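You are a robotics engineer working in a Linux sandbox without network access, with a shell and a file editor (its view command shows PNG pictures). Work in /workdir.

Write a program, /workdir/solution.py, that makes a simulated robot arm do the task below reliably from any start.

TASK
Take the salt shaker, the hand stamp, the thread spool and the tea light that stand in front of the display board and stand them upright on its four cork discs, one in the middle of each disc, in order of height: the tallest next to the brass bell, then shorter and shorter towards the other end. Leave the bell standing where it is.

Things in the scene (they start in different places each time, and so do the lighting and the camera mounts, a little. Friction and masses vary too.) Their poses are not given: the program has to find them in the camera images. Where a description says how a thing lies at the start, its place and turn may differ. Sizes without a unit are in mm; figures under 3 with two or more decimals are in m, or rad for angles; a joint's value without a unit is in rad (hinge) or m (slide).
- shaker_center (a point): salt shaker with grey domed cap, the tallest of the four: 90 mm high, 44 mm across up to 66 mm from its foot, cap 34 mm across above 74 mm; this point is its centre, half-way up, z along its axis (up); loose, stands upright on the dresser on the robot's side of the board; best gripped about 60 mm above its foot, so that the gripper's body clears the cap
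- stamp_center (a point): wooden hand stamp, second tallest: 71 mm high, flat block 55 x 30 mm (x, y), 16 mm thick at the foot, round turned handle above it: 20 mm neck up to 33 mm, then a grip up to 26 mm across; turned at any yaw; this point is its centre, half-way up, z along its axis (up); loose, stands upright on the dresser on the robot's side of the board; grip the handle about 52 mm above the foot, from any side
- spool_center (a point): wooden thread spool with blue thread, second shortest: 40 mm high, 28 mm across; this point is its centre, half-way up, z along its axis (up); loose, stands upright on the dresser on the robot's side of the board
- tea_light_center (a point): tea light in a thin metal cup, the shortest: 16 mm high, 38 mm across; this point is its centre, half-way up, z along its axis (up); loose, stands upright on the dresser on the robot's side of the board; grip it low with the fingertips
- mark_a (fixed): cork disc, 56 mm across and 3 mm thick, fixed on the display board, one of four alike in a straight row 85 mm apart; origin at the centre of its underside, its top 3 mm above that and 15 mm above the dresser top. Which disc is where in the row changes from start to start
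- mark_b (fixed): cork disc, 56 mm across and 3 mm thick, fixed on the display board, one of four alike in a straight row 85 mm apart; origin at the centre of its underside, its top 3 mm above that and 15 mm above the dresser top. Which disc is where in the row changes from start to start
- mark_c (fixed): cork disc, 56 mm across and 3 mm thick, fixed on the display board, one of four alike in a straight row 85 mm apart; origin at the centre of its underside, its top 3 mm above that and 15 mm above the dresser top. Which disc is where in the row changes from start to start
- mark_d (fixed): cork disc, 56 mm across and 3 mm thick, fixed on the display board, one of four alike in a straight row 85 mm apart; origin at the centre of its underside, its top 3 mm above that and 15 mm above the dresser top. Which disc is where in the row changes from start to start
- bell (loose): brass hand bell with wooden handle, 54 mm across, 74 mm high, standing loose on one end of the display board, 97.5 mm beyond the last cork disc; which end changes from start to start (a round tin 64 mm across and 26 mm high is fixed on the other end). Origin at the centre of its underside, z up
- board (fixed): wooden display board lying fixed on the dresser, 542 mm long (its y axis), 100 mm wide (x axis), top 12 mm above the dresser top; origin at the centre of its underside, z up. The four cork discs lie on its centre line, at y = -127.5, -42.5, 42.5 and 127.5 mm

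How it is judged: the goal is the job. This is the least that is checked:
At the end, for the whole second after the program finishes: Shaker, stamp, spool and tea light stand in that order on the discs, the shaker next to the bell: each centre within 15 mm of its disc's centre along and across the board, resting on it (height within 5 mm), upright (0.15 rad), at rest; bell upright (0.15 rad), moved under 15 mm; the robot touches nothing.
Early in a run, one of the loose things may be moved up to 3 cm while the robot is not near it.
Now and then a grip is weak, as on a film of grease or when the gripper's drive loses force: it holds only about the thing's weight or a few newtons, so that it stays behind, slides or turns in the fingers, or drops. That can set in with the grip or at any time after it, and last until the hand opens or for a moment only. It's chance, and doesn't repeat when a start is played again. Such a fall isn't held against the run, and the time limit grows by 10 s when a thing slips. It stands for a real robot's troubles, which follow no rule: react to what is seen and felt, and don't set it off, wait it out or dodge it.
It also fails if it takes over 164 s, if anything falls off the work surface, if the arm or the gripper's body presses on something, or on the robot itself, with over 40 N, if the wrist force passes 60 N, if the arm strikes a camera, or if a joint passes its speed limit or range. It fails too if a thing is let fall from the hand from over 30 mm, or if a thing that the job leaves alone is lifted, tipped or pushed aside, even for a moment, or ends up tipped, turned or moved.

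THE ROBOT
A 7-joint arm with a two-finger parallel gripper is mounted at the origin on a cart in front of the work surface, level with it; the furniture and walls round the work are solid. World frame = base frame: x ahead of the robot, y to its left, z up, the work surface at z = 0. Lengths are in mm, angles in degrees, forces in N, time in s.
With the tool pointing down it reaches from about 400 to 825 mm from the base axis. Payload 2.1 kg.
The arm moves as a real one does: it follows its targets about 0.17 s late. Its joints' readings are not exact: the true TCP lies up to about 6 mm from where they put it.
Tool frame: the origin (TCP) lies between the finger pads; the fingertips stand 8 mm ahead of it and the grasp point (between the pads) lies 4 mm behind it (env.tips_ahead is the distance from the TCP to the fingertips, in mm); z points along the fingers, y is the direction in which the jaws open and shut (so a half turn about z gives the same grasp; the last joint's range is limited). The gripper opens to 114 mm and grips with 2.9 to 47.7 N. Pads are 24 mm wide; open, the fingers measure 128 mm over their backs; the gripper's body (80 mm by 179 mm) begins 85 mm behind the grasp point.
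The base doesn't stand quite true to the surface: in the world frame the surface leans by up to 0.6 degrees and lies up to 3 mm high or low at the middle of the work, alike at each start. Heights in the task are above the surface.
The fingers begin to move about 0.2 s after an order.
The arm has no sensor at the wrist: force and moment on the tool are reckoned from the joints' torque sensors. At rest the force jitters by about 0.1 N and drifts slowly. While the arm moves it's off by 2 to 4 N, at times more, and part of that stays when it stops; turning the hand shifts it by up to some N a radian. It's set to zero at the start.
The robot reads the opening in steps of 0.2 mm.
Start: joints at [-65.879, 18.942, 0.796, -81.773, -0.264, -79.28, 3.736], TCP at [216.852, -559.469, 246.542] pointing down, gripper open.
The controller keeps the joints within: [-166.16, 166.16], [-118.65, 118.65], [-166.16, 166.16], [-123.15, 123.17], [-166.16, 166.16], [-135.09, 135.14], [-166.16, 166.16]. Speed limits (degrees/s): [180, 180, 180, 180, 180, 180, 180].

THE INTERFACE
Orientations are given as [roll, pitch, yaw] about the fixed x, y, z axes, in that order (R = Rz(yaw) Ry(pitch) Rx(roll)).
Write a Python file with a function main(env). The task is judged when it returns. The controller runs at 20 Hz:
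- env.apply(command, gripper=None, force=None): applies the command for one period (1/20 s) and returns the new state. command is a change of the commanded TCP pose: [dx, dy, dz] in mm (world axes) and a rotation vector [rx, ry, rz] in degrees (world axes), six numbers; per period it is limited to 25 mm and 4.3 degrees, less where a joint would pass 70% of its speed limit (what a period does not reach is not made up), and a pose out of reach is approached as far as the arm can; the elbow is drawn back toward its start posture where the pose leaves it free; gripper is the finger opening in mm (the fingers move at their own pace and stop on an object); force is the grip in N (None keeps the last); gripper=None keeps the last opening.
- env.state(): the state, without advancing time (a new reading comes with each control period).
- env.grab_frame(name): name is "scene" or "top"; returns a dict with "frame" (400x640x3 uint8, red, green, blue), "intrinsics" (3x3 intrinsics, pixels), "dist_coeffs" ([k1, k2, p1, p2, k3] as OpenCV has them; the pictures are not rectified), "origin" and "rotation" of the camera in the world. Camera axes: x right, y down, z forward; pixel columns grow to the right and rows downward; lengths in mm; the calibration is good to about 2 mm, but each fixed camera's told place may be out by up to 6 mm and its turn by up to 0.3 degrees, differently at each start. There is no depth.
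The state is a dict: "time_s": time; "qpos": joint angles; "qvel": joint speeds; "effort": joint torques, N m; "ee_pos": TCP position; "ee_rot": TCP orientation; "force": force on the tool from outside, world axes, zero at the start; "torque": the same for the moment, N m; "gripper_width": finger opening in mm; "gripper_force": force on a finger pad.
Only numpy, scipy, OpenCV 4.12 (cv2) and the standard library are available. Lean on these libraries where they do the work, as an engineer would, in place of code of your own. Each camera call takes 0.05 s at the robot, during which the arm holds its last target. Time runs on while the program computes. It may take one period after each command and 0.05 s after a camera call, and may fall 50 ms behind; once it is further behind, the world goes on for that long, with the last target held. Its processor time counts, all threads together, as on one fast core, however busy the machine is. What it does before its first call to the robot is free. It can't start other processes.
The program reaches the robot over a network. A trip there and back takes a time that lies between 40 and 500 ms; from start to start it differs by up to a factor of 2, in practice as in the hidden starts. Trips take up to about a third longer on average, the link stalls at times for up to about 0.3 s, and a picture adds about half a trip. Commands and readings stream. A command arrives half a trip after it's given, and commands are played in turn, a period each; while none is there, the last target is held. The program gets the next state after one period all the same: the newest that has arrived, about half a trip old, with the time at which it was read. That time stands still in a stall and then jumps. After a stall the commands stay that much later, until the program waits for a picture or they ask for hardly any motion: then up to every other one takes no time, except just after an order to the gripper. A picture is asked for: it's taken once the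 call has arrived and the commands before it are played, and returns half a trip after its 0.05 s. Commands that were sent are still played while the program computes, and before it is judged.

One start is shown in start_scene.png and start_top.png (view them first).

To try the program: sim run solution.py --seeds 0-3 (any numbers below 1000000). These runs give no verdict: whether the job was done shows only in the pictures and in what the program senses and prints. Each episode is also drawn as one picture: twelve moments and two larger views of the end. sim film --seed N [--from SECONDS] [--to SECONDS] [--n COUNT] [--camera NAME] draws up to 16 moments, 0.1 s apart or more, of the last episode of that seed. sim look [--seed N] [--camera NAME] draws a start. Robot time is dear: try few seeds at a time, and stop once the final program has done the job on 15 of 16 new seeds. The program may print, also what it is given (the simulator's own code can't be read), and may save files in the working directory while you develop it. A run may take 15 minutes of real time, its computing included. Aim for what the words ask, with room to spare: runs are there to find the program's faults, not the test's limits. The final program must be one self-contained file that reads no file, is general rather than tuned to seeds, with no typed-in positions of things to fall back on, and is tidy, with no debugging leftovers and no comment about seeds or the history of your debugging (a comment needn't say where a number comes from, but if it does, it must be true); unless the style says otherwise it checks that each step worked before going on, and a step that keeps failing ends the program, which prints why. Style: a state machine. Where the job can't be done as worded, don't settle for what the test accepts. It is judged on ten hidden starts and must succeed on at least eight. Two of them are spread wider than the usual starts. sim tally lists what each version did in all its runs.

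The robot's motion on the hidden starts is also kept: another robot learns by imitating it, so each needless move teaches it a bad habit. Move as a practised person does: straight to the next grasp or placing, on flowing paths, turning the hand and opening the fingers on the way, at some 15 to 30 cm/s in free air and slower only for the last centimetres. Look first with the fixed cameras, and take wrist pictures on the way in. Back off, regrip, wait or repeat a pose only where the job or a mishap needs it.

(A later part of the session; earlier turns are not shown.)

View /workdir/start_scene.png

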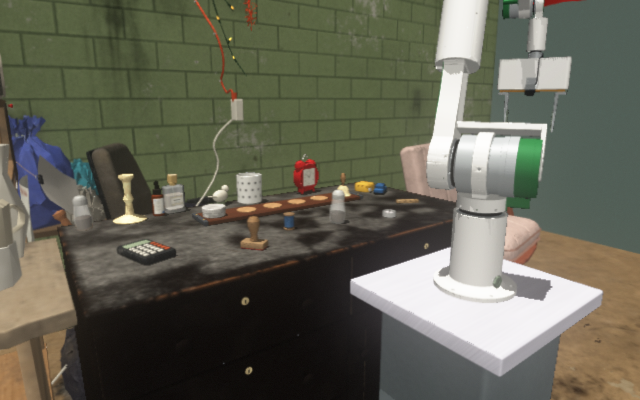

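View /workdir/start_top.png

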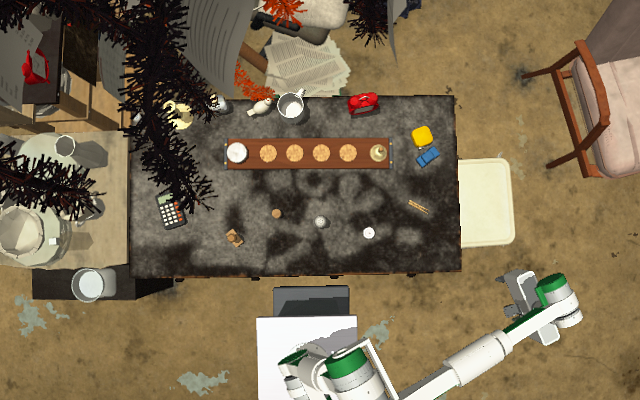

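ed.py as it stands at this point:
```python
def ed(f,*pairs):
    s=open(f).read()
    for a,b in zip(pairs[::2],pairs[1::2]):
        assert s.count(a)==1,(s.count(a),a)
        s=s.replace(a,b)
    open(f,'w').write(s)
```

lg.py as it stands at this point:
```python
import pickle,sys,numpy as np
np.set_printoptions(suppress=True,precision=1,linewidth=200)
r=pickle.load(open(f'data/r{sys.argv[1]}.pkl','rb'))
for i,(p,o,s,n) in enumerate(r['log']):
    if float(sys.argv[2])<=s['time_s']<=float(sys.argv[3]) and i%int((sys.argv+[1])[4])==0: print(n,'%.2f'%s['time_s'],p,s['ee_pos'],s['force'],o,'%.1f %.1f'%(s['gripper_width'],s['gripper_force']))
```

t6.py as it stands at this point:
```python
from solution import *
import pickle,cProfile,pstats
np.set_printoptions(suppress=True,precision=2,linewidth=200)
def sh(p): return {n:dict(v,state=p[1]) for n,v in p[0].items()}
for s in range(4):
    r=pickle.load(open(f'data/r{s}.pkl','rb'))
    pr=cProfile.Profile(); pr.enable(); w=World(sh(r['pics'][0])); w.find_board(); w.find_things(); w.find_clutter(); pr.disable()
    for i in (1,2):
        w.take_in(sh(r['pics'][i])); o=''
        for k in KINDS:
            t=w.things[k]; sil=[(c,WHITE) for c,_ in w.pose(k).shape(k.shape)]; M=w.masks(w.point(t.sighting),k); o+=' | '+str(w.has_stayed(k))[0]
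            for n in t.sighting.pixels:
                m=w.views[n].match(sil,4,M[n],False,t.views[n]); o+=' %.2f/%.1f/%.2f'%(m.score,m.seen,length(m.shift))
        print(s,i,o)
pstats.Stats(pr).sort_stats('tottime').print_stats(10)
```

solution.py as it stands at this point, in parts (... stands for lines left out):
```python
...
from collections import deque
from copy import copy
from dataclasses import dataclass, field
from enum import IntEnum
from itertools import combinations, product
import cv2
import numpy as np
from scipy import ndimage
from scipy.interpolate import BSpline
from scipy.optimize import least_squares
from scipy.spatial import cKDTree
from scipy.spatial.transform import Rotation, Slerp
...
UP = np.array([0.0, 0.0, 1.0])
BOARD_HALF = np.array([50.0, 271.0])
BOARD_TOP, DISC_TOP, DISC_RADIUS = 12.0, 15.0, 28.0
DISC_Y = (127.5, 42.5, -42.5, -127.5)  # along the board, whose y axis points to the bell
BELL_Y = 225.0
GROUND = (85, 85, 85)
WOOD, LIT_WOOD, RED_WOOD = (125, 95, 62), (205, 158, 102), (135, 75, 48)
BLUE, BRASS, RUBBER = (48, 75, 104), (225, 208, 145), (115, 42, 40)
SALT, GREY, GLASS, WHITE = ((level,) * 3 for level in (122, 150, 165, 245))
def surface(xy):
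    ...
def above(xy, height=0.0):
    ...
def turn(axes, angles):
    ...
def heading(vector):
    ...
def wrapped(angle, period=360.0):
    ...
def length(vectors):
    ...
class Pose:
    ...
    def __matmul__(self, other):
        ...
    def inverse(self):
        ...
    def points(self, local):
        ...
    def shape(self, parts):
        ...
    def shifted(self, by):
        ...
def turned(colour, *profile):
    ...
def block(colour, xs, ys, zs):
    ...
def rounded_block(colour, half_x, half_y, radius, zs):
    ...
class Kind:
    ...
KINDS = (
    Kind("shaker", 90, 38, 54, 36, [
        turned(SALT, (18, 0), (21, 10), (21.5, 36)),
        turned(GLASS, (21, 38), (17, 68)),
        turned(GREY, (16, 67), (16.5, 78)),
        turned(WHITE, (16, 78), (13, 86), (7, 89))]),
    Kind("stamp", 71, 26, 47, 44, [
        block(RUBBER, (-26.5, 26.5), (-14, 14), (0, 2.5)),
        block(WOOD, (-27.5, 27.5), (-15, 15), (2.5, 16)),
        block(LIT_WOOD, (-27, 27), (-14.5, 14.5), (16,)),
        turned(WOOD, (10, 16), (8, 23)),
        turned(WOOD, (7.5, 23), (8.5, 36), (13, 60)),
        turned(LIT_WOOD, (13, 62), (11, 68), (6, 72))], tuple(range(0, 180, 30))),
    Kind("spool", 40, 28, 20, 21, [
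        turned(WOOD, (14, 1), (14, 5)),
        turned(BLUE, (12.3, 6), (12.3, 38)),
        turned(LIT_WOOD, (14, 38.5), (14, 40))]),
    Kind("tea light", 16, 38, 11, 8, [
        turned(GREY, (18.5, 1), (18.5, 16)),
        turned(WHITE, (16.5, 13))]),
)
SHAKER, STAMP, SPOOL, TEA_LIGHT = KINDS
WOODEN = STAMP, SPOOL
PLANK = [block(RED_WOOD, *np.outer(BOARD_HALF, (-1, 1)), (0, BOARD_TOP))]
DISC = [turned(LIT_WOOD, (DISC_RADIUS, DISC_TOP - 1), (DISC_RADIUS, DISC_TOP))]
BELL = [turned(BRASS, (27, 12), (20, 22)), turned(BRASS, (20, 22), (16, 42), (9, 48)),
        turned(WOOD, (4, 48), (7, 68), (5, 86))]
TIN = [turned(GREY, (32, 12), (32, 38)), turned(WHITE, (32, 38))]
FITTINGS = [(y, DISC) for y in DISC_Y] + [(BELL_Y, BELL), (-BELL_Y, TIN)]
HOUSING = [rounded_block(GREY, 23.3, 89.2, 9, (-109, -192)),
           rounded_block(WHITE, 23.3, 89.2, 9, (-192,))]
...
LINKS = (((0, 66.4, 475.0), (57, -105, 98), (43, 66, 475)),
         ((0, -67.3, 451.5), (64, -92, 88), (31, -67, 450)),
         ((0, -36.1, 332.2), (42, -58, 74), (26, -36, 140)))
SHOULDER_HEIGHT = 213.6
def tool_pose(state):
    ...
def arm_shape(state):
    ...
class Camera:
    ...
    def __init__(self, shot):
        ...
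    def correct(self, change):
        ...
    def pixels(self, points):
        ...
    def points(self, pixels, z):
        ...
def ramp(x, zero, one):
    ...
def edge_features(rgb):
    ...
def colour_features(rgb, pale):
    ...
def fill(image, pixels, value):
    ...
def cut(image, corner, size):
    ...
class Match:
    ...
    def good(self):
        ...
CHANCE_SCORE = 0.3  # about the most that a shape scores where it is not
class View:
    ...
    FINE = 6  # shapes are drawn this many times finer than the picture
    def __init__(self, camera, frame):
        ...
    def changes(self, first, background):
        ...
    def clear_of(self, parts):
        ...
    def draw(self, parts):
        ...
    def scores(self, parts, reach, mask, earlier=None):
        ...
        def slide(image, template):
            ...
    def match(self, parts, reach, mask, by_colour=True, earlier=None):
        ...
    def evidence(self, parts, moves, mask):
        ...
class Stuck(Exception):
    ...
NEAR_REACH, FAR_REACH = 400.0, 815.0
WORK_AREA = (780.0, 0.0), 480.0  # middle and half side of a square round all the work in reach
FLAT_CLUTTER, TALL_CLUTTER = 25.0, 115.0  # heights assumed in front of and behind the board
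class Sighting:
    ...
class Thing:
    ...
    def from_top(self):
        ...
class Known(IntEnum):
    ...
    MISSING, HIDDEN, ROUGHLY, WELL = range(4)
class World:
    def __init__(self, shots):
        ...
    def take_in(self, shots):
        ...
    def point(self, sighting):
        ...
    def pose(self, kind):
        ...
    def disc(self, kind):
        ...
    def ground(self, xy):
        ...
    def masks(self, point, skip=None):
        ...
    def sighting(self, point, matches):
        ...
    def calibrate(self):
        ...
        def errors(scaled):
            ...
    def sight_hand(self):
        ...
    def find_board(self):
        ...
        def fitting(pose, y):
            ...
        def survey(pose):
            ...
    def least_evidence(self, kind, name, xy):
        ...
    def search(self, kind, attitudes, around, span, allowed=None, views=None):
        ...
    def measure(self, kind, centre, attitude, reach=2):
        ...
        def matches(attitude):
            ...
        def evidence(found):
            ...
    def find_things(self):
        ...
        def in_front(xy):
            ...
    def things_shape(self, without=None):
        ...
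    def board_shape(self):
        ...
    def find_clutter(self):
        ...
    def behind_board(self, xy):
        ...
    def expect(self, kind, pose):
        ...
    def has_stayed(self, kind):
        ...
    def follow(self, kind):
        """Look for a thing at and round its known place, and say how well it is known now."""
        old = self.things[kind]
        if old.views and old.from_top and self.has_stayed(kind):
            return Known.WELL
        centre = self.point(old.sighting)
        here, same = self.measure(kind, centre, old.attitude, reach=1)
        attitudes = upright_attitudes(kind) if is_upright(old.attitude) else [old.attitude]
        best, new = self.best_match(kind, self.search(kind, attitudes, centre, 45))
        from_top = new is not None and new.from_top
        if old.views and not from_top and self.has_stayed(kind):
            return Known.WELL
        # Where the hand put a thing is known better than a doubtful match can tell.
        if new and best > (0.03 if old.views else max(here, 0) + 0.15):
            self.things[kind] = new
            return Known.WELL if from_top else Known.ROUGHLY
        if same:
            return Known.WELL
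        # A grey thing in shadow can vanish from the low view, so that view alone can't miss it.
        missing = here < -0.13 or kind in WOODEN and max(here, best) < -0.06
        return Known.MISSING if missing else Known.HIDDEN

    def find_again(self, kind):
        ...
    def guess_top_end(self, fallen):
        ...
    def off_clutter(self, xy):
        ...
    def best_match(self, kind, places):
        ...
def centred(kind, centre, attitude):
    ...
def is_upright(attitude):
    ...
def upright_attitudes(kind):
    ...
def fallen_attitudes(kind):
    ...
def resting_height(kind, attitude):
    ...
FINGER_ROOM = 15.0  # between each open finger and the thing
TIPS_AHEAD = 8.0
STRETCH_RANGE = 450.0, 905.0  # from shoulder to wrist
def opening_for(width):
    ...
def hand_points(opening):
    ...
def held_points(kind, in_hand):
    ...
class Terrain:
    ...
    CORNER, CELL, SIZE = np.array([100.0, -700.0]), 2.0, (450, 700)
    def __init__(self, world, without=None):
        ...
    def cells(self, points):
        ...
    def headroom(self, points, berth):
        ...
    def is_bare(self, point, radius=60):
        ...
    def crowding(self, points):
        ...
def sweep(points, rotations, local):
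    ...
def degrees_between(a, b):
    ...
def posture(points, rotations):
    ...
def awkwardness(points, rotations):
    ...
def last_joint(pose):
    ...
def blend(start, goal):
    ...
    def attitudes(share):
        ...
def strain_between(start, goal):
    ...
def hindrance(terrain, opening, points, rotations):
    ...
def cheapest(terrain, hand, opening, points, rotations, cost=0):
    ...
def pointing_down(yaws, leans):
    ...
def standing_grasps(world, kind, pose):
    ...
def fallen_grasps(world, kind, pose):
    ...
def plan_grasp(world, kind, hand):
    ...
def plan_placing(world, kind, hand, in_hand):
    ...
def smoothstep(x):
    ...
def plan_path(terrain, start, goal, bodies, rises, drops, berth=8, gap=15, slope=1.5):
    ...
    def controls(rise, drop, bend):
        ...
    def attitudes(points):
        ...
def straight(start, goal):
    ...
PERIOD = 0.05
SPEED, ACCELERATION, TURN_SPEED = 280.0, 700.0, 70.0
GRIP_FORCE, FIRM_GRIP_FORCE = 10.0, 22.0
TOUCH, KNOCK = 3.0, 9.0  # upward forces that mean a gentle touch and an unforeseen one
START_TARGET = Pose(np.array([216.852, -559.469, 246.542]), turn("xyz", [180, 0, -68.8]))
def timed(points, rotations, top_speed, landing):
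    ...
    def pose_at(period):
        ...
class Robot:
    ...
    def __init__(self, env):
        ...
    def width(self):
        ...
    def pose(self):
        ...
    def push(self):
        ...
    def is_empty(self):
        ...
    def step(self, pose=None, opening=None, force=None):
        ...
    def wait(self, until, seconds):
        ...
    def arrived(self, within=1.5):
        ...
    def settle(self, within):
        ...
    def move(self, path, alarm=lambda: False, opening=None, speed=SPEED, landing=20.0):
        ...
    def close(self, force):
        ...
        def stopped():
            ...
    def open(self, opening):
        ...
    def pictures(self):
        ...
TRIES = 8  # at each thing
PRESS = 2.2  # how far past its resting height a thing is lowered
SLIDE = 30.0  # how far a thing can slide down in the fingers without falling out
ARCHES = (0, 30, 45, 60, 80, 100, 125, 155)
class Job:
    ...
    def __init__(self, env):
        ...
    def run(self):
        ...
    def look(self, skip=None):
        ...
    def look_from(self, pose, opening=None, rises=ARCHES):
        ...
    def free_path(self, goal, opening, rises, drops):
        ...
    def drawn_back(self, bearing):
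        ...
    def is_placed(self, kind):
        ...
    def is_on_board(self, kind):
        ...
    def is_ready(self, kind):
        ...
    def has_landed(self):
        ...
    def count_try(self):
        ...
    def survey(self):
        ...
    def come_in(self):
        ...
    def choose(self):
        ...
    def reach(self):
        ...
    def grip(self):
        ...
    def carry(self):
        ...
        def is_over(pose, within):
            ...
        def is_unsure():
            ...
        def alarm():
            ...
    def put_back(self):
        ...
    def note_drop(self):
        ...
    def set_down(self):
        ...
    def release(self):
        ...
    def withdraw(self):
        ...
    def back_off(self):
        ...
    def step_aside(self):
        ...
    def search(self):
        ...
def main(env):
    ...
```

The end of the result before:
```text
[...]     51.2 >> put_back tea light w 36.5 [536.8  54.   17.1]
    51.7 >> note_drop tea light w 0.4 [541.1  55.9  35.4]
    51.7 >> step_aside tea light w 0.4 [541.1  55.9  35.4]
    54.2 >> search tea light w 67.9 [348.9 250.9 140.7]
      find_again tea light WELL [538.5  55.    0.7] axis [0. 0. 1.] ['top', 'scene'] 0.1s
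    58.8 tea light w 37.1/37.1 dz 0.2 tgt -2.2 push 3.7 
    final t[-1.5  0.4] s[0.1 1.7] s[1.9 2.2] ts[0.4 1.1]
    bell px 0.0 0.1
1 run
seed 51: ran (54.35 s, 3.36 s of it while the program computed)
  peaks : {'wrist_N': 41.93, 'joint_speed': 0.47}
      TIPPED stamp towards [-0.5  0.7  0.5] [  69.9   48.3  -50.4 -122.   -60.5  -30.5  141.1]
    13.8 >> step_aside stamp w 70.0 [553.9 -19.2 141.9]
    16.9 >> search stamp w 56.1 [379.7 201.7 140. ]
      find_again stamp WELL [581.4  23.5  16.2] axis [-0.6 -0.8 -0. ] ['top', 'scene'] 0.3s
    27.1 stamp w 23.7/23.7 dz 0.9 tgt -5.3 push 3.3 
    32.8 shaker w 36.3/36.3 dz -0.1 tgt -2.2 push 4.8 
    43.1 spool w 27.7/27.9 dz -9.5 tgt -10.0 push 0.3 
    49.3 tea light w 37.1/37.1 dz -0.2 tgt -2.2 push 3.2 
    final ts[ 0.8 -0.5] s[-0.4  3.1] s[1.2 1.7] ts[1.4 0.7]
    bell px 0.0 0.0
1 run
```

```bash
cd /workdir; python3 - <<'E'
import pickle,numpy as np
for s in(51,38):
    r=pickle.load(open(f'data/r{s}.pkl','rb')); print(s,[(round(l[2]['time_s'],1),l[3],round(np.linalg.norm(l[2]['force']))) for l in r['log'] if np.linalg.norm(l[2]['force'])>13][::4])
from ed import ed
ed('p2.py',"""        if old.views and not from_top and self.has_stayed(kind):
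""","""        agrees = new is not None and length(self.point(new.sighting) - centre) < 3
        if old.views and not from_top and (agrees or self.has_stayed(kind)):
""")
E
python3 lg.py 51 36.5 43.2 12; cat p1.py p2.py p3.py > solution.py; awk 'length>120{print FILENAME": "FNR": "length}' p?.py; wc -l solution.py; cat p2.py
```

```bash
cd /workdir; sed -n '/^# -* moving/,$p' p3.py
```

```text
51 [(9.3, 'choose', 13), (9.5, 'choose', 20), (9.7, 'choose', 25), (9.9, 'choose', 25), (10.1, 'choose', 29), (10.3, 'choose', 39), (10.5, 'choose', 43), (10.7, 'choose', 43), (10.9, 'choose', 43), (11.1, 'choose', 43), (11.3, 'choose', 43), (11.5, 'choose', 43), (11.7, 'choose', 43), (11.9, 'choose', 43), (12.1, 'choose', 40), (12.3, 'choose', 28), (12.5, 'choose', 15)]
38 []
grip 36.86 [388.7 227.3  21.1] [388.9 227.2  25. ] [ 0.1 -0.5  0.8] None 57.9 0.0
carry 37.46 [388.7 227.3  24.5] [387.6 226.4  20.4] [-0.5  0.5  2.2] None 27.7 10.0
carry 38.06 [473.6 182.4  57.7] [404.3 220.8  46.1] [-1.5  1.4 -0.1] None 27.7 10.0
carry 38.66 [601.2  76.   70.1] [535.1 142.3  65.6] [-1.   0.8  0.5] None 27.7 10.0
carry 39.26 [653.5   8.4  69. ] [641.8  23.6  74. ] [-0.9 -0.7  1.1] None 27.9 3.1
set_down 39.86 [665.1  -7.4  63.2] [662.9  -6.4  64.2] [-0.5  0.6  0.8] None 27.9 3.1
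set_down 40.46 [665.1  -7.4  56.7] [665.8  -7.2  62.1] [-0.6  0.7  0.6] None 27.9 3.1
set_down 41.06 [665.1  -7.4  48.4] [665.2  -7.4  53.1] [-0.5  0.3  1.4] None 27.9 3.1
set_down 41.66 [665.1  -7.4  40.1] [665.1  -7.4  44.7] [-0.4  1.3  0.8] None 27.9 3.1
set_down 42.26 [665.1  -7.4  31.9] [665.1  -7.4  36.4] [0.4 0.4 1.6] None 27.9 3.1
set_down 42.86 [665.1  -7.4  25.4] [665.2  -7.4  28.2] [0.3 0.8 0.8] None 27.9 3.1
p1.py: 321: 121
p1.py: 325: 126
p3.py: 275: 122
p3.py: 277: 121
p3.py: 427: 121
p3.py: 511: 124
p3.py: 576: 121
1365 solution.py


# ---------------------------------------------------------------- what is where

class Stuck(Exception):
    """The job can't go on; the message says why."""


NEAR_REACH, FAR_REACH = 400.0, 815.0
WORK_AREA = (780.0, 0.0), 480.0  # middle and half side of a square round all the work in reach
FLAT_CLUTTER, TALL_CLUTTER = 25.0, 115.0  # heights assumed in front of and behind the board


@dataclass
class Sighting:
    """A point at a known height above the dresser, and its pixel in each camera that saw it."""
    height: float
    pixels: dict


@dataclass
class Thing:
    kind: Kind
    sighting: Sighting  # of its centre
    attitude: Rotation
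    views: dict  # in which it was measured; None if it is only known to have been put there

    @property
    def from_top(self):
        return "top" in self.sighting.pixels


class Known(IntEnum):
    """What the latest look made of a thing."""
    MISSING, HIDDEN, ROUGHLY, WELL = range(4)


class World:
    def __init__(self, shots):
        self.cameras = {name: Camera(shot) for name, shot in shots.items()}
        self.correction = np.zeros((len(shots), 6))
        self.landmarks = []  # sightings made by both cameras
        self.hand_sightings = []  # (point, camera name, pixel)
        self.fittings = []  # (place along the board, sighting)
        self.things = {}
        self.backgrounds = {}  # by camera: (first view, mask of where it showed none of the things)
        self.board = self.clutter = None
        self.take_in(shots)

    def take_in(self, shots):
        self.views = {name: View(self.cameras[name], shot["frame"]) for name, shot in shots.items()}
        self.arm = {name: arm_shape(shot["state"]) for name, shot in shots.items()}
        self.housing = {name: tool_pose(shot["state"]).shape(HOUSING) for name, shot in shots.items()}
        self.past_robot = {name: self.views[name].clear_of(self.arm[name] + self.housing[name]) for name in shots}

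    def point(self, sighting):
        """Where a sighted point is. The top camera tells it better, so it has the first say."""
        name = "top" if "top" in sighting.pixels else "scene"
        camera, pixel = self.cameras[name], sighting.pixels[name]
        return camera.points(pixel, sighting.height + surface(camera.points(pixel, sighting.height)))

    def pose(self, kind):
        thing = self.things[kind]
        return centred(kind, self.point(thing.sighting), thing.attitude)

    def disc(self, kind):
        return above(self.board.points([0, DISC_Y[KINDS.index(kind)], 0]), DISC_TOP)

    def ground(self, xy):
        """Height above the dresser of whatever a thing at xy rests on."""
        local = (np.asarray(xy)[..., :2] - self.board.p[:2]) @ self.board.r.as_matrix()[:2, :2]
        to_disc = np.min([length(local - (0, y)) for y in DISC_Y], axis=0)
        return np.where(to_disc < DISC_RADIUS, DISC_TOP, BOARD_TOP * (abs(local) < BOARD_HALF).all(-1))

    def masks(self, point, skip=None):
        """For each view, the pixels where neither the robot nor a known thing is in front of point."""
        masks = {}
        for name, view in self.views.items():
            eye = view.camera.pose.p
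            nearer = [part for kind, thing in self.things.items()
                      if kind is not skip and length(self.point(thing.sighting) - eye) < length(point - eye)
                      for part in self.pose(kind).shape(kind.shape)]
            masks[name] = self.past_robot[name] * view.clear_of(nearer)
        return masks

    def sighting(self, point, matches):
        pixels = {name: self.cameras[name].pixels(point) + match.shift for name, match in matches.items() if match.good}
        return Sighting(point[2] - surface(point), pixels)

    def calibrate(self):
        """Correct the cameras so that they agree with each other and with the arm."""
        doubt = np.array([0.15, 0.15, 0.15, 4.0, 4.0, 3.0])

        def errors(scaled):
            for camera, change in zip(self.cameras.values(), scaled.reshape(-1, 6) * doubt):
                camera.correct(change)
            misses = [self.cameras[name].pixels(point) - pixel for point, name, pixel in self.hand_sightings]
            misses += list(self.cameras["scene"].pixels(self.cameras["top"].points(in_top, heights)) - in_scene)
            misses = np.ravel(misses) / 0.35
            return np.r_[scaled, misses / (1 + misses ** 2 / 4) ** 0.25]

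        if self.landmarks:
            in_top, in_scene = (np.array([s.pixels[name] for s in self.landmarks]) for name in ("top", "scene"))
            heights = np.array([self.point(s)[2] for s in self.landmarks])
            fit = least_squares(errors, (self.correction / doubt).ravel(), ftol=1e-3)
            errors(fit.x)
            self.correction = fit.x.reshape(-1, 6) * doubt
        along = [y for y, _ in self.fittings]
        points = [self.point(s)[:2] for _, s in self.fittings]
        trust = [1.0 if "top" in s.pixels else 0.2 for _, s in self.fittings]
        direction, middle = np.polyfit(along, points, 1, w=trust)
        self.board = Pose(above(middle), turn("z", heading(direction) - 90))

    def sight_hand(self):
        """Find the gripper's housing in the pictures and let it correct the cameras."""
        for name, view in self.views.items():
            point = self.housing[name][-1 if name == "top" else 0][0].mean(0)
            known = any(name == other for _, other, _ in self.hand_sightings)
            match = view.match(self.housing[name], 3 if known else 7, view.clear_of(self.arm[name]), by_colour=False)
            if match.score > 0.6 and match.seen > 0.15:
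                self.hand_sightings.append((point, name, view.camera.pixels(point) + match.shift))
        self.calibrate()

    def find_board(self):
        """Any two neighbouring discs suggest a few board poses; the whole board decides."""
        top = self.views["top"]
        middle = above([(NEAR_REACH + FAR_REACH) / 2, 0])
        reach = np.array([130, 70])
        score = top.scores(Pose(middle).shape(DISC), reach, self.past_robot["top"])[0]
        peaks = np.argwhere(score == ndimage.maximum_filter(score, 15))
        peaks = peaks[np.argsort(-score[tuple(peaks.T)])[:6], ::-1]
        discs = top.camera.points(top.camera.pixels(middle + DISC_TOP * UP) + peaks - reach, DISC_TOP)
        poses = []
        for a, b in sorted(combinations(discs, 2), key=lambda pair: -length(pair[0] - pair[1])):
            for ya, yb in product(DISC_Y, repeat=2):
                if abs(length(a - b) - abs(ya - yb)) < 7:
                    axis = (a - b) / (ya - yb)
                    pose = Pose(above(a - ya * axis), turn("z", heading(axis) - 90))
                    ends = [[0, BELL_Y, 0], [0, -BELL_Y, 0]]
                    if all(length(pose.points(ends) - other.points(ends)).max() > 25 for other in poses):
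                        poses.append(pose)
        if not poses:
            raise Stuck("the board's cork discs are not to be seen")

        def fitting(pose, y):
            return Pose(above(pose.points([0, y, 0])))

        def survey(pose):
            shapes = [fitting(pose, y).shape(shape) for y, shape in FITTINGS]
            return [{name: view.match(shape, 3 if name == "top" else 7, self.past_robot[name])
                     for name, view in self.views.items()} for shape in shapes]

        pose, found = max(((pose, survey(pose)) for pose in poses),
                          key=lambda option: sum(m.evidence for matches in option[1] for m in matches.values()))
        usual = np.median([matches["scene"].shift for matches in found], axis=0)
        for (y, shape), matches in zip(FITTINGS, found):
            if length(matches["scene"].shift - usual) > 1.5:
                del matches["scene"]
            sighting = self.sighting(fitting(pose, y).p + DISC_TOP * UP, matches)
            if sighting.pixels and shape is not BELL:
                self.fittings.append((y, sighting))
            if len(sighting.pixels) == 2:
                self.landmarks.append(sighting)
        if len(self.fittings) < 3:
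            raise Stuck("the board is not to be seen well enough")
        self.calibrate()

    def least_evidence(self, kind, name, xy):
        """How much a view can say against a place: things hide each other in the low view, and
        from the top wood hardly shows on cork."""
        if name == "scene":
            return -0.1
        return np.where((self.ground(xy) > 0) & (kind in WOODEN), 0.0, -CHANCE_SCORE)

    def search(self, kind, attitudes, around, span, allowed=None, views=None):
        """The likeliest places for a thing within span of a point: (evidence, centre, attitude)."""
        tile, step = 160, 2.5
        tiles = int(np.ceil(2 * span / tile))
        ticks = np.arange(-span / tiles, span / tiles + step, step)
        grid = np.dstack(np.meshgrid(ticks, ticks))
        places = []
        for index in product(range(tiles), repeat=2):
            middle = np.asarray(around[:2]) + (2 * np.array(index) + 1 - tiles) * span / tiles
            xy = middle + grid
            valid = (length(xy) > NEAR_REACH - 45) & (length(xy) < FAR_REACH) & (xy[..., 0] > 0.75 * NEAR_REACH)
            if allowed:
                valid &= allowed(xy)
            for y in (BELL_Y, -BELL_Y):
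                valid &= length(xy - self.board.points([0, y, 0])[:2]) > 36
            for other, thing in self.things.items():
                if other is not kind:
                    valid &= length(xy - self.point(thing.sighting)[:2]) > 25
            if not valid.any():
                continue
            ground = above(xy, self.ground(xy))
            masks = self.masks(above(middle), kind) if tiles == 1 else self.past_robot
            least = {name: self.least_evidence(kind, name, xy) for name in self.views}
            for attitude in attitudes:
                rise = resting_height(kind, attitude) * UP
                parts = centred(kind, above(middle) + rise, attitude).shape(kind.shape)
                total = sum(np.maximum(view.evidence(parts, ground - above(middle), masks[name]), least[name])
                            for name, view in (views or self.views).items())
                total[~valid] = -1
                for _ in range(2):
                    best = np.unravel_index(total.argmax(), total.shape)
                    places.append((float(total[best]), ground[best] + rise, attitude))
                    total[length(xy - xy[best]) < 40] = -1
        distinct = []
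        for place in sorted(places, key=lambda place: -place[0]):
            if len(distinct) < 4 and all(length(place[1] - other[1]) > 25 for other in distinct):
                distinct.append(place)
        return distinct

    def measure(self, kind, centre, attitude, reach=2):
        """Match a thing closely about a given pose: (evidence, thing or None)."""
        masks = self.masks(centre, kind)

        def matches(attitude):
            parts = centred(kind, centre, attitude).shape(kind.shape)
            return {name: view.match(parts, reach, masks[name]) for name, view in self.views.items()}

        def evidence(found):
            return sum(max(match.evidence, self.least_evidence(kind, name, centre)) for name, match in found.items())

        yaws = (0,) if len(kind.yaws) == 1 and is_upright(attitude) else (0, -7, 7, -14, 14)
        options = [turn("z", yaw) * attitude for yaw in yaws]
        attitude, found = max(((a, matches(a)) for a in options), key=lambda option: evidence(option[1]))
        sighting = self.sighting(centre, found)
        if kind in WOODEN and self.ground(centre) and found["top"].score < 0.5:
            sighting.pixels.pop("top", None)
        return evidence(found), Thing(kind, sighting, attitude, self.views) if sighting.pixels else None

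    def find_things(self):
        """Find all four in front of the board, no two of them in the same place."""
        def in_front(xy):
            return ~self.behind_board(xy) & (self.ground(xy) == 0) & (length(xy) < 720)

        options = []
        for kind in KINDS:
            places = self.search(kind, upright_attitudes(kind), *WORK_AREA, in_front)
            measured = [self.measure(kind, centre, attitude) for _, centre, attitude in places]
            options.append([(evidence, thing) for evidence, thing in measured if thing])
            if not options[-1]:
                raise Stuck(f"the {kind.name} is not to be seen")
        choices = [choice for choice in product(*options)
                   if all(length((self.point(a.sighting) - self.point(b.sighting))[:2]) > 30
                          for (_, a), (_, b) in combinations(choice, 2))]
        if not choices:
            raise Stuck("the four things can't be told apart")
        self.things = {thing.kind: thing for _, thing in max(choices, key=lambda c: sum(e for e, _ in c))}
        self.landmarks += [t.sighting for t in self.things.values() if len(t.sighting.pixels) == 2]
        self.calibrate()
        self.backgrounds = {name: (view, cv2.erode(view.clear_of(self.things_shape()), None, iterations=3))
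                            for name, view in self.views.items()}

    def things_shape(self, without=None):
        return [part for kind in KINDS if kind is not without for part in self.pose(kind).shape(kind.shape)]

    def board_shape(self):
        fittings = [part for y, shape in FITTINGS for part in Pose(np.array([0, y, 0])).shape(shape)]
        return self.board.shape(PLANK + fittings)

    def find_clutter(self):
        """Whatever else stands out from the grey dresser top is to be kept clear of."""
        top = self.views["top"]
        known = self.board_shape() + self.things_shape()
        unexplained = cv2.erode(top.clear_of(known) * self.past_robot["top"], None, iterations=3)
        pixels = np.argwhere(cv2.blur(sum(top.colours) * unexplained, (3, 3)) > 0.5)[:, ::-1]
        xy = top.camera.points(pixels, 5.0)[:, :2]
        self.clutter = np.c_[xy, np.where(self.behind_board(xy), TALL_CLUTTER, FLAT_CLUTTER)]

    def behind_board(self, xy):
        across = self.board.r.apply([1, 0, 0])[:2]
        return (xy - self.board.p[:2]) @ across * np.sign(across @ self.board.p[:2]) > BOARD_HALF[0]

    def expect(self, kind, pose):
        """Note where the hand left a thing."""
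        centre = pose.points(kind.height / 2 * UP)
        pixels = {name: camera.pixels(centre) for name, camera in self.cameras.items()}
        self.things[kind] = Thing(kind, Sighting(centre[2] - surface(centre), pixels), pose.r, None)

    def has_stayed(self, kind):
        """Whether a thing's outline is just where it was when it was measured, shadows or not."""
        thing = self.things[kind]
        silhouette = [(corners, WHITE) for corners, _ in self.pose(kind).shape(kind.shape)]
        masks = self.masks(self.point(thing.sighting), kind)
        for name in thing.sighting.pixels:
            match = self.views[name].match(silhouette, 4, masks[name], by_colour=False, earlier=thing.views[name])
            if match.seen > 0.6:
                return match.score > 0.55 and length(match.shift) < 0.5
        return False

    def follow(self, kind):
        """Look for a thing at and round its known place, and say how well it is known now."""
        old = self.things[kind]
        if old.views and old.from_top and self.has_stayed(kind):
            return Known.WELL
        centre = self.point(old.sighting)
        here, same = self.measure(kind, centre, old.attitude, reach=1)
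        attitudes = upright_attitudes(kind) if is_upright(old.attitude) else [old.attitude]
        best, new = self.best_match(kind, self.search(kind, attitudes, centre, 45))
        from_top = new is not None and new.from_top
        agrees = new is not None and length(self.point(new.sighting) - centre) < 3
        if old.views and not from_top and (agrees or self.has_stayed(kind)):
            return Known.WELL
        # Where the hand put a thing is known better than a doubtful match can tell.
        if new and best > (0.03 if old.views else max(here, 0) + 0.15):
            self.things[kind] = new
            return Known.WELL if from_top else Known.ROUGHLY
        if same:
            return Known.WELL
        # A grey thing in shadow can vanish from the low view, so that view alone can't miss it.
        missing = here < -0.13 or kind in WOODEN and max(here, best) < -0.06
        return Known.MISSING if missing else Known.HIDDEN

    def find_again(self, kind):
        """Search ever wider for a thing that got away, standing or fallen."""
        centre = self.point(self.things[kind].sighting)
        attitudes = upright_attitudes(kind) + fallen_attitudes(kind)
        changes = {name: view.changes(*self.backgrounds[name]) for name, view in self.views.items()}
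        for around, span, enough in ((centre, 80, 0.25), (centre, 160, 0.1), (*WORK_AREA, 0.06)):
            evidence, new = self.best_match(kind, self.search(kind, attitudes, around, span, self.off_clutter, changes))
            if new and evidence > enough:
                if kind is SPOOL and not is_upright(new.attitude):
                    self.guess_top_end(new)
                self.things[kind] = new
                return Known.WELL if new.from_top else Known.ROUGHLY
        return Known.MISSING

    def guess_top_end(self, fallen):
        """For a thing whose ends look alike, take it to have tipped over the way it went."""
        old = self.things[fallen.kind]
        start, ahead = self.point(old.sighting), old.attitude.apply(UP)
        if is_upright(old.attitude):
            course = self.disc(fallen.kind) - start
            ahead = self.point(fallen.sighting) - start + 10 * course / length(course)
        if fallen.attitude.apply(UP) @ ahead < 0:
            fallen.attitude = turn("z", 180) * fallen.attitude

    def off_clutter(self, xy):
        return cKDTree(self.clutter[:, :2]).query(xy, distance_upper_bound=12)[0] > 12

    def best_match(self, kind, places):
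        return max([(-1.0, None)] + [self.measure(kind, centre, attitude) for _, centre, attitude in places[:3]],
                   key=lambda option: option[0])


def centred(kind, centre, attitude):
    return Pose(centre - attitude.apply(kind.height / 2 * UP), attitude)


def is_upright(attitude):
    return attitude.apply(UP)[2] > 0.95


def upright_attitudes(kind):
    return [turn("z", yaw) for yaw in kind.yaws]


def fallen_attitudes(kind):
    """The ways a thing can lie: (tilt from upright, turn about its own axis), at any heading."""
    ways = {SHAKER: [(93, 0)], STAMP: [(92, 90), (107, 0)], SPOOL: [(90, 0)], TEA_LIGHT: []}[kind]
    return [turn("ZYZ", [yaw, *way]) for way in ways for yaw in range(0, 360, 20)]


def resting_height(kind, attitude):
    """Height of the centre of a thing that rests in this attitude."""
    if is_upright(attitude):
        return kind.height / 2
    return -min(corners[:, 2].min() for corners, _ in centred(kind, np.zeros(3), attitude).shape(kind.shape))
```

```text
# ---------------------------------------------------------------- moving

PERIOD = 0.05
SPEED, ACCELERATION, TURN_SPEED = 280.0, 700.0, 70.0
GRIP_FORCE, FIRM_GRIP_FORCE = 10.0, 22.0
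TOUCH, KNOCK = 3.0, 9.0  # upward forces that mean a gentle touch and an unforeseen one
START_TARGET = Pose(np.array([216.852, -559.469, 246.542]), turn("xyz", [180, 0, -68.8]))


def timed(points, rotations, top_speed, landing):
    """Time a path, brisk in the open, slower in bends and for landing: (pose by period, periods)."""
    steps = np.maximum(length(np.diff(points, axis=0)), 1e-6)
    travel = np.r_[0, np.cumsum(steps)]
    bending = length(np.gradient(np.gradient(points, travel, axis=0), travel, axis=0))
    angles = np.c_[np.unwrap(posture(points, rotations)[1], period=360, axis=0), degrees_between(rotations, rotations[0])]
    turning = abs(np.gradient(angles, travel, axis=0)).max(1)
    turning += 0.5 * np.degrees(length(np.gradient(rotations.apply(UP), travel, axis=0)))  # tilting swings the whole arm
    speed = np.minimum(np.sqrt(ACCELERATION / (bending + 1e-9)), TURN_SPEED / (turning + 1e-9))
    speed = np.minimum(speed, np.minimum(top_speed, landing + 5 * (travel[-1] - travel)))
    speed[[0, -1]] = 0
    speed = np.sqrt((speed ** 2 + 2 * ACCELERATION * abs(travel[:, None] - travel)).min(1))
    times = np.r_[0, np.cumsum(2 * steps / (speed[1:] + speed[:-1]))]
    periods, slerp = int(np.ceil(times[-1] / PERIOD)), Slerp(times, rotations)

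    def pose_at(period):
        time = min(period / periods, 1) * times[-1]
        return Pose(np.array([np.interp(time, times, axis) for axis in points.T]), slerp(time))

    return pose_at, periods


class Robot:
    """Keeps track of the commanded pose, which the interface only lets change by steps."""

    def __init__(self, env):
        self.env, self.state, self.target = env, env.state(), START_TARGET
        self.opening = self.width
        self.pushes = deque([0.0], maxlen=25)
        self.trail = deque([self.target.p], maxlen=60)
        self.held_width = self.held_force = 0.0
        self.last_held = None  # the tool's pose when the fingers last had something between them
        self.has_slipped = False  # whether the present grip has weakened or shifted at any time

    @property
    def width(self):
        return self.state["gripper_width"]

    @property
    def pose(self):
        return tool_pose(self.state)

    @property
    def push(self):
        """Upward force on the tool beyond what was usual during the current move."""
        return self.state["force"][2] - np.median(self.pushes)

    @property
    def is_empty(self):
        return self.width < self.held_width - 12

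    def step(self, pose=None, opening=None, force=None):
        pose = pose or self.target
        change = np.r_[pose.p - self.target.p, (pose.r * self.target.r.inv()).as_rotvec(degrees=True)]
        self.state = self.env.apply(change, gripper=opening, force=force)
        self.target = pose
        self.opening = self.opening if opening is None else opening
        self.trail.append(pose.p)
        if length(self.trail - self.state["ee_pos"]).min() > 35:
            raise Stuck("the arm has left its path")
        if self.width > self.held_width - 3:
            self.last_held = self.pose
        self.has_slipped |= abs(self.width - self.held_width) > 2.5 or self.state["gripper_force"] < self.held_force / 2

    def wait(self, until, seconds):
        for _ in range(round(seconds / PERIOD)):
            if until():
                return True
            self.step()
        return until()

    def arrived(self, within=1.5):
        return length(self.pose.p - self.target.p) < within

    def settle(self, within):
        """Wait for the arm. If it stops short in free air, some steps were cut: go on from there."""
        there = self.wait(lambda: self.arrived(within) and degrees_between(self.pose.r, self.target.r) < 1.5, 1.5)
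        if not there and self.push < TOUCH:
            self.target = self.pose

    def move(self, path, alarm=lambda: False, opening=None, speed=SPEED, landing=20.0):
        """Run along a path, setting the fingers on the way. On alarm, stop and return False."""
        pose_at, periods = timed(*path, speed, landing)
        for count in range(1, periods + 1):
            self.step(pose_at(count), opening if count == 1 + periods * 2 // 5 else None)
            if speed == SPEED:
                self.pushes.append(self.state["force"][2])
            if alarm():
                if self.push < TOUCH:  # nothing is in the way, so there is time to brake gently
                    for later in count + np.cumsum(np.linspace(0.85, 0.15, 6)):
                        self.step(pose_at(later))
                return False
        return True

    def close(self, force):
        """Shut the fingers until they stop."""
        wide, readings = self.width, {}

        def stopped():
            readings[self.state["time_s"]] = self.width
            last = list(readings.values())[-2:]
            return len(last) == 2 and last[1] < wide - 3 and abs(last[1] - last[0]) < 0.7

        self.step(opening=0, force=force)
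        self.wait(stopped, 2.0)
        self.held_width, self.held_force, self.has_slipped = self.width, force, False

    def open(self, opening):
        if opening != self.opening:
            self.step(opening=opening)
        if not self.wait(lambda: self.width > opening - 10, 2.0):
            raise Stuck("the fingers don't open")

    def pictures(self):
        shots = {name: dict(self.env.grab_frame(name), state=self.env.state()) for name in ("top", "scene")}
        self.state = self.env.state()
        return shots


# ---------------------------------------------------------------- the job

TRIES = 8  # at each thing
PRESS = 2.2  # how far past its resting height a thing is lowered
SLIDE = 30.0  # how far a thing can slide down in the fingers without falling out
ARCHES = (0, 30, 45, 60, 80, 100, 125, 155)


class Job:
    """State machine: each state is a method that acts, checks the outcome and returns the next.

    survey -> come_in -> choose -> reach -> grip -> carry -> set_down -> release -> choose ...
    ... -> withdraw -> choose -> end. A grip that gives way at once leads through put_back to grip;
    any other mishap leads through back_off or note_drop, step_aside and search to choose.
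    """

    def __init__(self, env):
        self.robot = Robot(env)
        self.world = None
        self.known = {}
        self.tries = dict.fromkeys(KINDS, 0)
        self.steps_aside = 0
        self.hand_clear = False
        self.kind = self.grasp = self.in_hand = self.placing = None
        self.leeway = 0.0  # how much lower than planned the held thing may be hanging
        self.started = False  # whether the hand has gone for a thing yet

    def run(self):
        state = self.survey
        while state:
            state = state()

    def look(self, skip=None):
        self.world.take_in(self.robot.pictures())
        self.world.sight_hand()
        self.known = {kind: Known.HIDDEN if kind is skip else self.world.follow(kind) for kind in KINDS}

    def look_from(self, pose, opening=None, rises=ARCHES):
        self.robot.move(self.free_path(pose, opening or self.robot.opening, rises, (0,)), opening=opening, landing=SPEED)
        self.robot.settle(4)
        self.look()

    def free_path(self, goal, opening, rises, drops):
        bodies = hand_points(self.robot.opening), hand_points(opening)
        return plan_path(Terrain(self.world), self.robot.target, goal, bodies, rises, drops)

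    def drawn_back(self, bearing):
        """A pose close to the robot and above everything, with the hand pointing down."""
        attitude = self.robot.target.r
        level = Rotation.align_vectors([-UP], [attitude.apply(UP)])[0] * attitude
        rotations = turn("z", np.arange(0, 360, 10)[:, None]) * level
        points = np.tile(turn("z", bearing).apply([NEAR_REACH + 30, 0, 140]), (len(rotations), 1))
        return cheapest(Terrain(self.world), self.robot.target, self.robot.opening, points, rotations)

    def is_placed(self, kind):
        pose = self.world.pose(kind)
        miss = (pose.p - self.world.disc(kind))[:2]
        if not self.world.things[kind].from_top:
            sight = (pose.p - self.world.cameras["scene"].pose.p)[:2]
            miss -= 0.45 * sight * (miss @ sight) / (sight @ sight)  # distance is the less certain
        return is_upright(pose.r) and length(miss) < 8

    def is_on_board(self, kind):
        return self.world.ground(self.world.pose(kind).p) > 0

    def is_ready(self, kind):
        """Whether the last look told a thing's place well enough to grip it."""
        easy = kind in WOODEN and is_upright(self.world.pose(kind).r) and not self.is_on_board(kind)
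        return self.known[kind] >= (Known.ROUGHLY if easy else Known.WELL)

    def has_landed(self):
        return self.robot.push > TOUCH or self.robot.is_empty

    def count_try(self):
        self.tries[self.kind] += 1
        if self.tries[self.kind] > TRIES:
            raise Stuck(f"the {self.kind.name} is not on its disc after {TRIES} tries")

    def survey(self):
        self.world = World(self.robot.pictures())
        self.world.find_board()
        self.world.find_things()
        self.world.sight_hand()
        self.world.find_clutter()
        # Begin with a wooden thing: the low camera can still make it out in the hand's shadow.
        self.kind = min(WOODEN, key=lambda kind: ("scene" not in self.world.things[kind].sighting.pixels,
                                                  length(self.world.pose(kind).p - self.robot.target.p)))
        return self.come_in

    def come_in(self):
        """Bring the hand over the first thing, where the cameras can see the two together."""
        grasp, opening = plan_grasp(self.world, self.kind, self.robot.target)
        self.look_from(Pose(above(grasp.p, SHAKER.height + TIPS_AHEAD + 15), grasp.r), opening, rises=(0,))
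        return self.choose

    def choose(self):
        """Go on with a stray on the board, the thing at hand or the tallest seen, or get a better look."""
        missing = [kind for kind in KINDS if self.known[kind] is Known.MISSING]
        waiting = [kind for kind in KINDS if not self.is_placed(kind)]
        if missing:
            self.kind = missing[0]
            return self.step_aside
        if not waiting:
            return None if self.hand_clear else self.withdraw
        last = self.kind
        self.kind = max(waiting, key=lambda kind: (self.is_on_board(kind), self.is_ready(kind), kind is last))
        if not self.is_ready(self.kind) and not self.steps_aside:
            return self.step_aside
        if self.kind is not last and not self.started:
            self.count_try()
            return self.come_in
        return self.reach

    def reach(self):
        robot = self.robot
        self.count_try()
        self.steps_aside, self.hand_clear, self.started = 0, False, True
        self.grasp, opening = plan_grasp(self.world, self.kind, robot.target)
        start = robot.target.p
        if is_upright(self.world.pose(self.kind).r):
            path = self.free_path(self.grasp, opening, ARCHES, ARCHES[1:])
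        else:
            robot.move(self.free_path(self.grasp.shifted(50 * UP), opening, ARCHES, ARCHES), opening=opening, landing=SPEED)
            robot.settle(2.5)
            path = straight(robot.target, self.grasp)
        if not robot.move(path, lambda: robot.push > KNOCK and length(robot.pose.p - start) > 8, opening):
            return self.back_off
        return self.grip

    def grip(self):
        robot, kind = self.robot, self.kind
        pose = self.world.pose(kind)
        upright = is_upright(pose.r)
        robot.close(GRIP_FORCE if upright else FIRM_GRIP_FORCE)
        if abs(robot.width - kind.grip_width) > (5 if upright else 14) or robot.push > 2 * KNOCK:
            return self.back_off
        robot.settle(5)
        self.leeway = 0.0 if upright else 12.0
        self.in_hand = robot.target.inverse() @ pose
        self.placing = plan_placing(self.world, kind, robot.target, self.in_hand)
        return self.carry

    def carry(self):
        robot, kind = self.robot, self.kind
        start, goal = robot.target, self.placing.shifted((self.leeway - PRESS) * UP)
        body = np.vstack([hand_points(robot.width), held_points(kind, self.in_hand)])
        path = plan_path(Terrain(self.world, without=kind), start, goal, (body, body), ARCHES, ARCHES,
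                         berth=14, gap=SLIDE, slope=3)

        def is_over(pose, within):
            return length((robot.target.p - pose.p)[:2]) < within

        def is_unsure():
            return robot.has_slipped and self.leeway < SLIDE

        def alarm():
            knock = robot.push > KNOCK and length(robot.pose.p - start.p) > 8
            return knock or robot.is_empty or is_unsure() and (is_over(self.grasp, 8) or is_over(goal, 70))

        robot.move(path, alarm)
        if robot.is_empty:
            return self.note_drop
        if robot.push > TOUCH and is_over(goal, 4):
            return self.set_down
        if is_unsure() and is_over(self.grasp, 40):
            return self.put_back
        if is_unsure() or not is_over(goal, 4):
            self.count_try()
            self.leeway = SLIDE
            if robot.push > KNOCK:
                robot.move(straight(robot.target, robot.pose.shifted(SLIDE * UP)), landing=SPEED)
            return self.carry
        return self.set_down

    def put_back(self):
        """The grip gave way while lifting: stand the thing where it was and take hold afresh."""
        robot = self.robot
        self.count_try()
        robot.move(straight(robot.target, self.grasp.shifted((robot.target.p - self.grasp.p) * UP)), landing=SPEED)
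        robot.settle(2)
        if not robot.is_empty:
            robot.move(straight(robot.target, self.grasp), self.has_landed, speed=30)
        if robot.is_empty:
            return self.note_drop
        if not is_upright(self.world.pose(self.kind).r):
            return self.back_off
        robot.open(opening_for(self.kind.grip_width))
        return self.grip if robot.move(straight(robot.target, self.grasp), lambda: robot.push > KNOCK) else self.back_off

    def note_drop(self):
        where = (self.robot.last_held @ self.in_hand).p
        self.world.expect(self.kind, Pose(above(where, self.world.ground(where))))
        return self.step_aside

    def set_down(self):
        """Lower the thing until it is felt to stand."""
        robot = self.robot
        robot.wait(lambda: self.has_landed() or robot.arrived(1.5 if self.leeway else 1.0), 1.0)
        if not self.has_landed():
            robot.settle(2.5)
            lowest = self.placing.shifted((-10 if self.leeway else -5) * UP)
            robot.move(straight(robot.target, lowest), self.has_landed, speed=14 if self.leeway else 6)
            robot.wait(self.has_landed, 0.3)
        return self.note_drop if robot.is_empty else self.release

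    def release(self):
        """Open the fingers, and meanwhile look at all the other things."""
        robot, kind = self.robot, self.kind
        robot.step(opening=opening_for(kind.grip_width))
        self.world.expect(kind, self.placing @ self.in_hand)
        self.look(skip=kind)
        robot.open(robot.opening)
        return self.choose

    def withdraw(self):
        self.look_from(self.drawn_back(heading(self.robot.target.p)))
        self.hand_clear = True
        return self.choose

    def back_off(self):
        """After a knock, a bad grip or a drop: let go and rise clear of whatever is there."""
        robot = self.robot
        robot.step(opening=max(opening_for(self.kind.grip_width), robot.opening, min(robot.width + 15, 110)))
        if robot.width > 10:
            robot.wait(lambda: robot.width > robot.opening - 10 or robot.push > KNOCK, 1.0)
        robot.move(straight(robot.target, robot.target.shifted(max(130 - robot.target.p[2], 10) * UP)), landing=SPEED)
        return self.step_aside

    def step_aside(self):
        """Take the arm out of the top camera's way, to one side and then the other."""
        self.steps_aside += 1
        if self.steps_aside > 3:
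            raise Stuck(f"the {self.kind.name} is nowhere to be seen")
        place, hand = heading(self.world.pose(self.kind).p), heading(self.robot.target.p)
        sides = sorted(np.clip([place + 30, place - 42], -70, 45), key=lambda side: abs(side - hand))
        sides = [side for side in sides if abs(side - place) > 24]
        self.look_from(self.drawn_back(sides[0 if self.steps_aside == 1 else -1]), opening_for(self.kind.grip_width),
                       rises=(0,) if self.robot.target.p[2] > 120 else ARCHES[3:])
        self.hand_clear = True
        return self.search

    def search(self):
        """Find what has got away; if it lies on its side, make sure that it has stopped rolling."""
        lost = [kind for kind in KINDS if self.known[kind] is Known.MISSING or kind is self.kind]
        for _ in range(8):
            self.known |= {kind: self.world.find_again(kind) for kind in lost}
            lost = [kind for kind in lost if self.known[kind] is not Known.MISSING
                    and not is_upright(self.world.pose(kind).r)]
            if lost:
                self.world.take_in(self.robot.pictures())
                lost = [kind for kind in lost if not self.world.has_stayed(kind)]
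            if not lost:
                break
        return self.choose


def main(env):
    try:
        Job(env).run()
    except Stuck as why:
        print(f"Stopped: {why}.")
```

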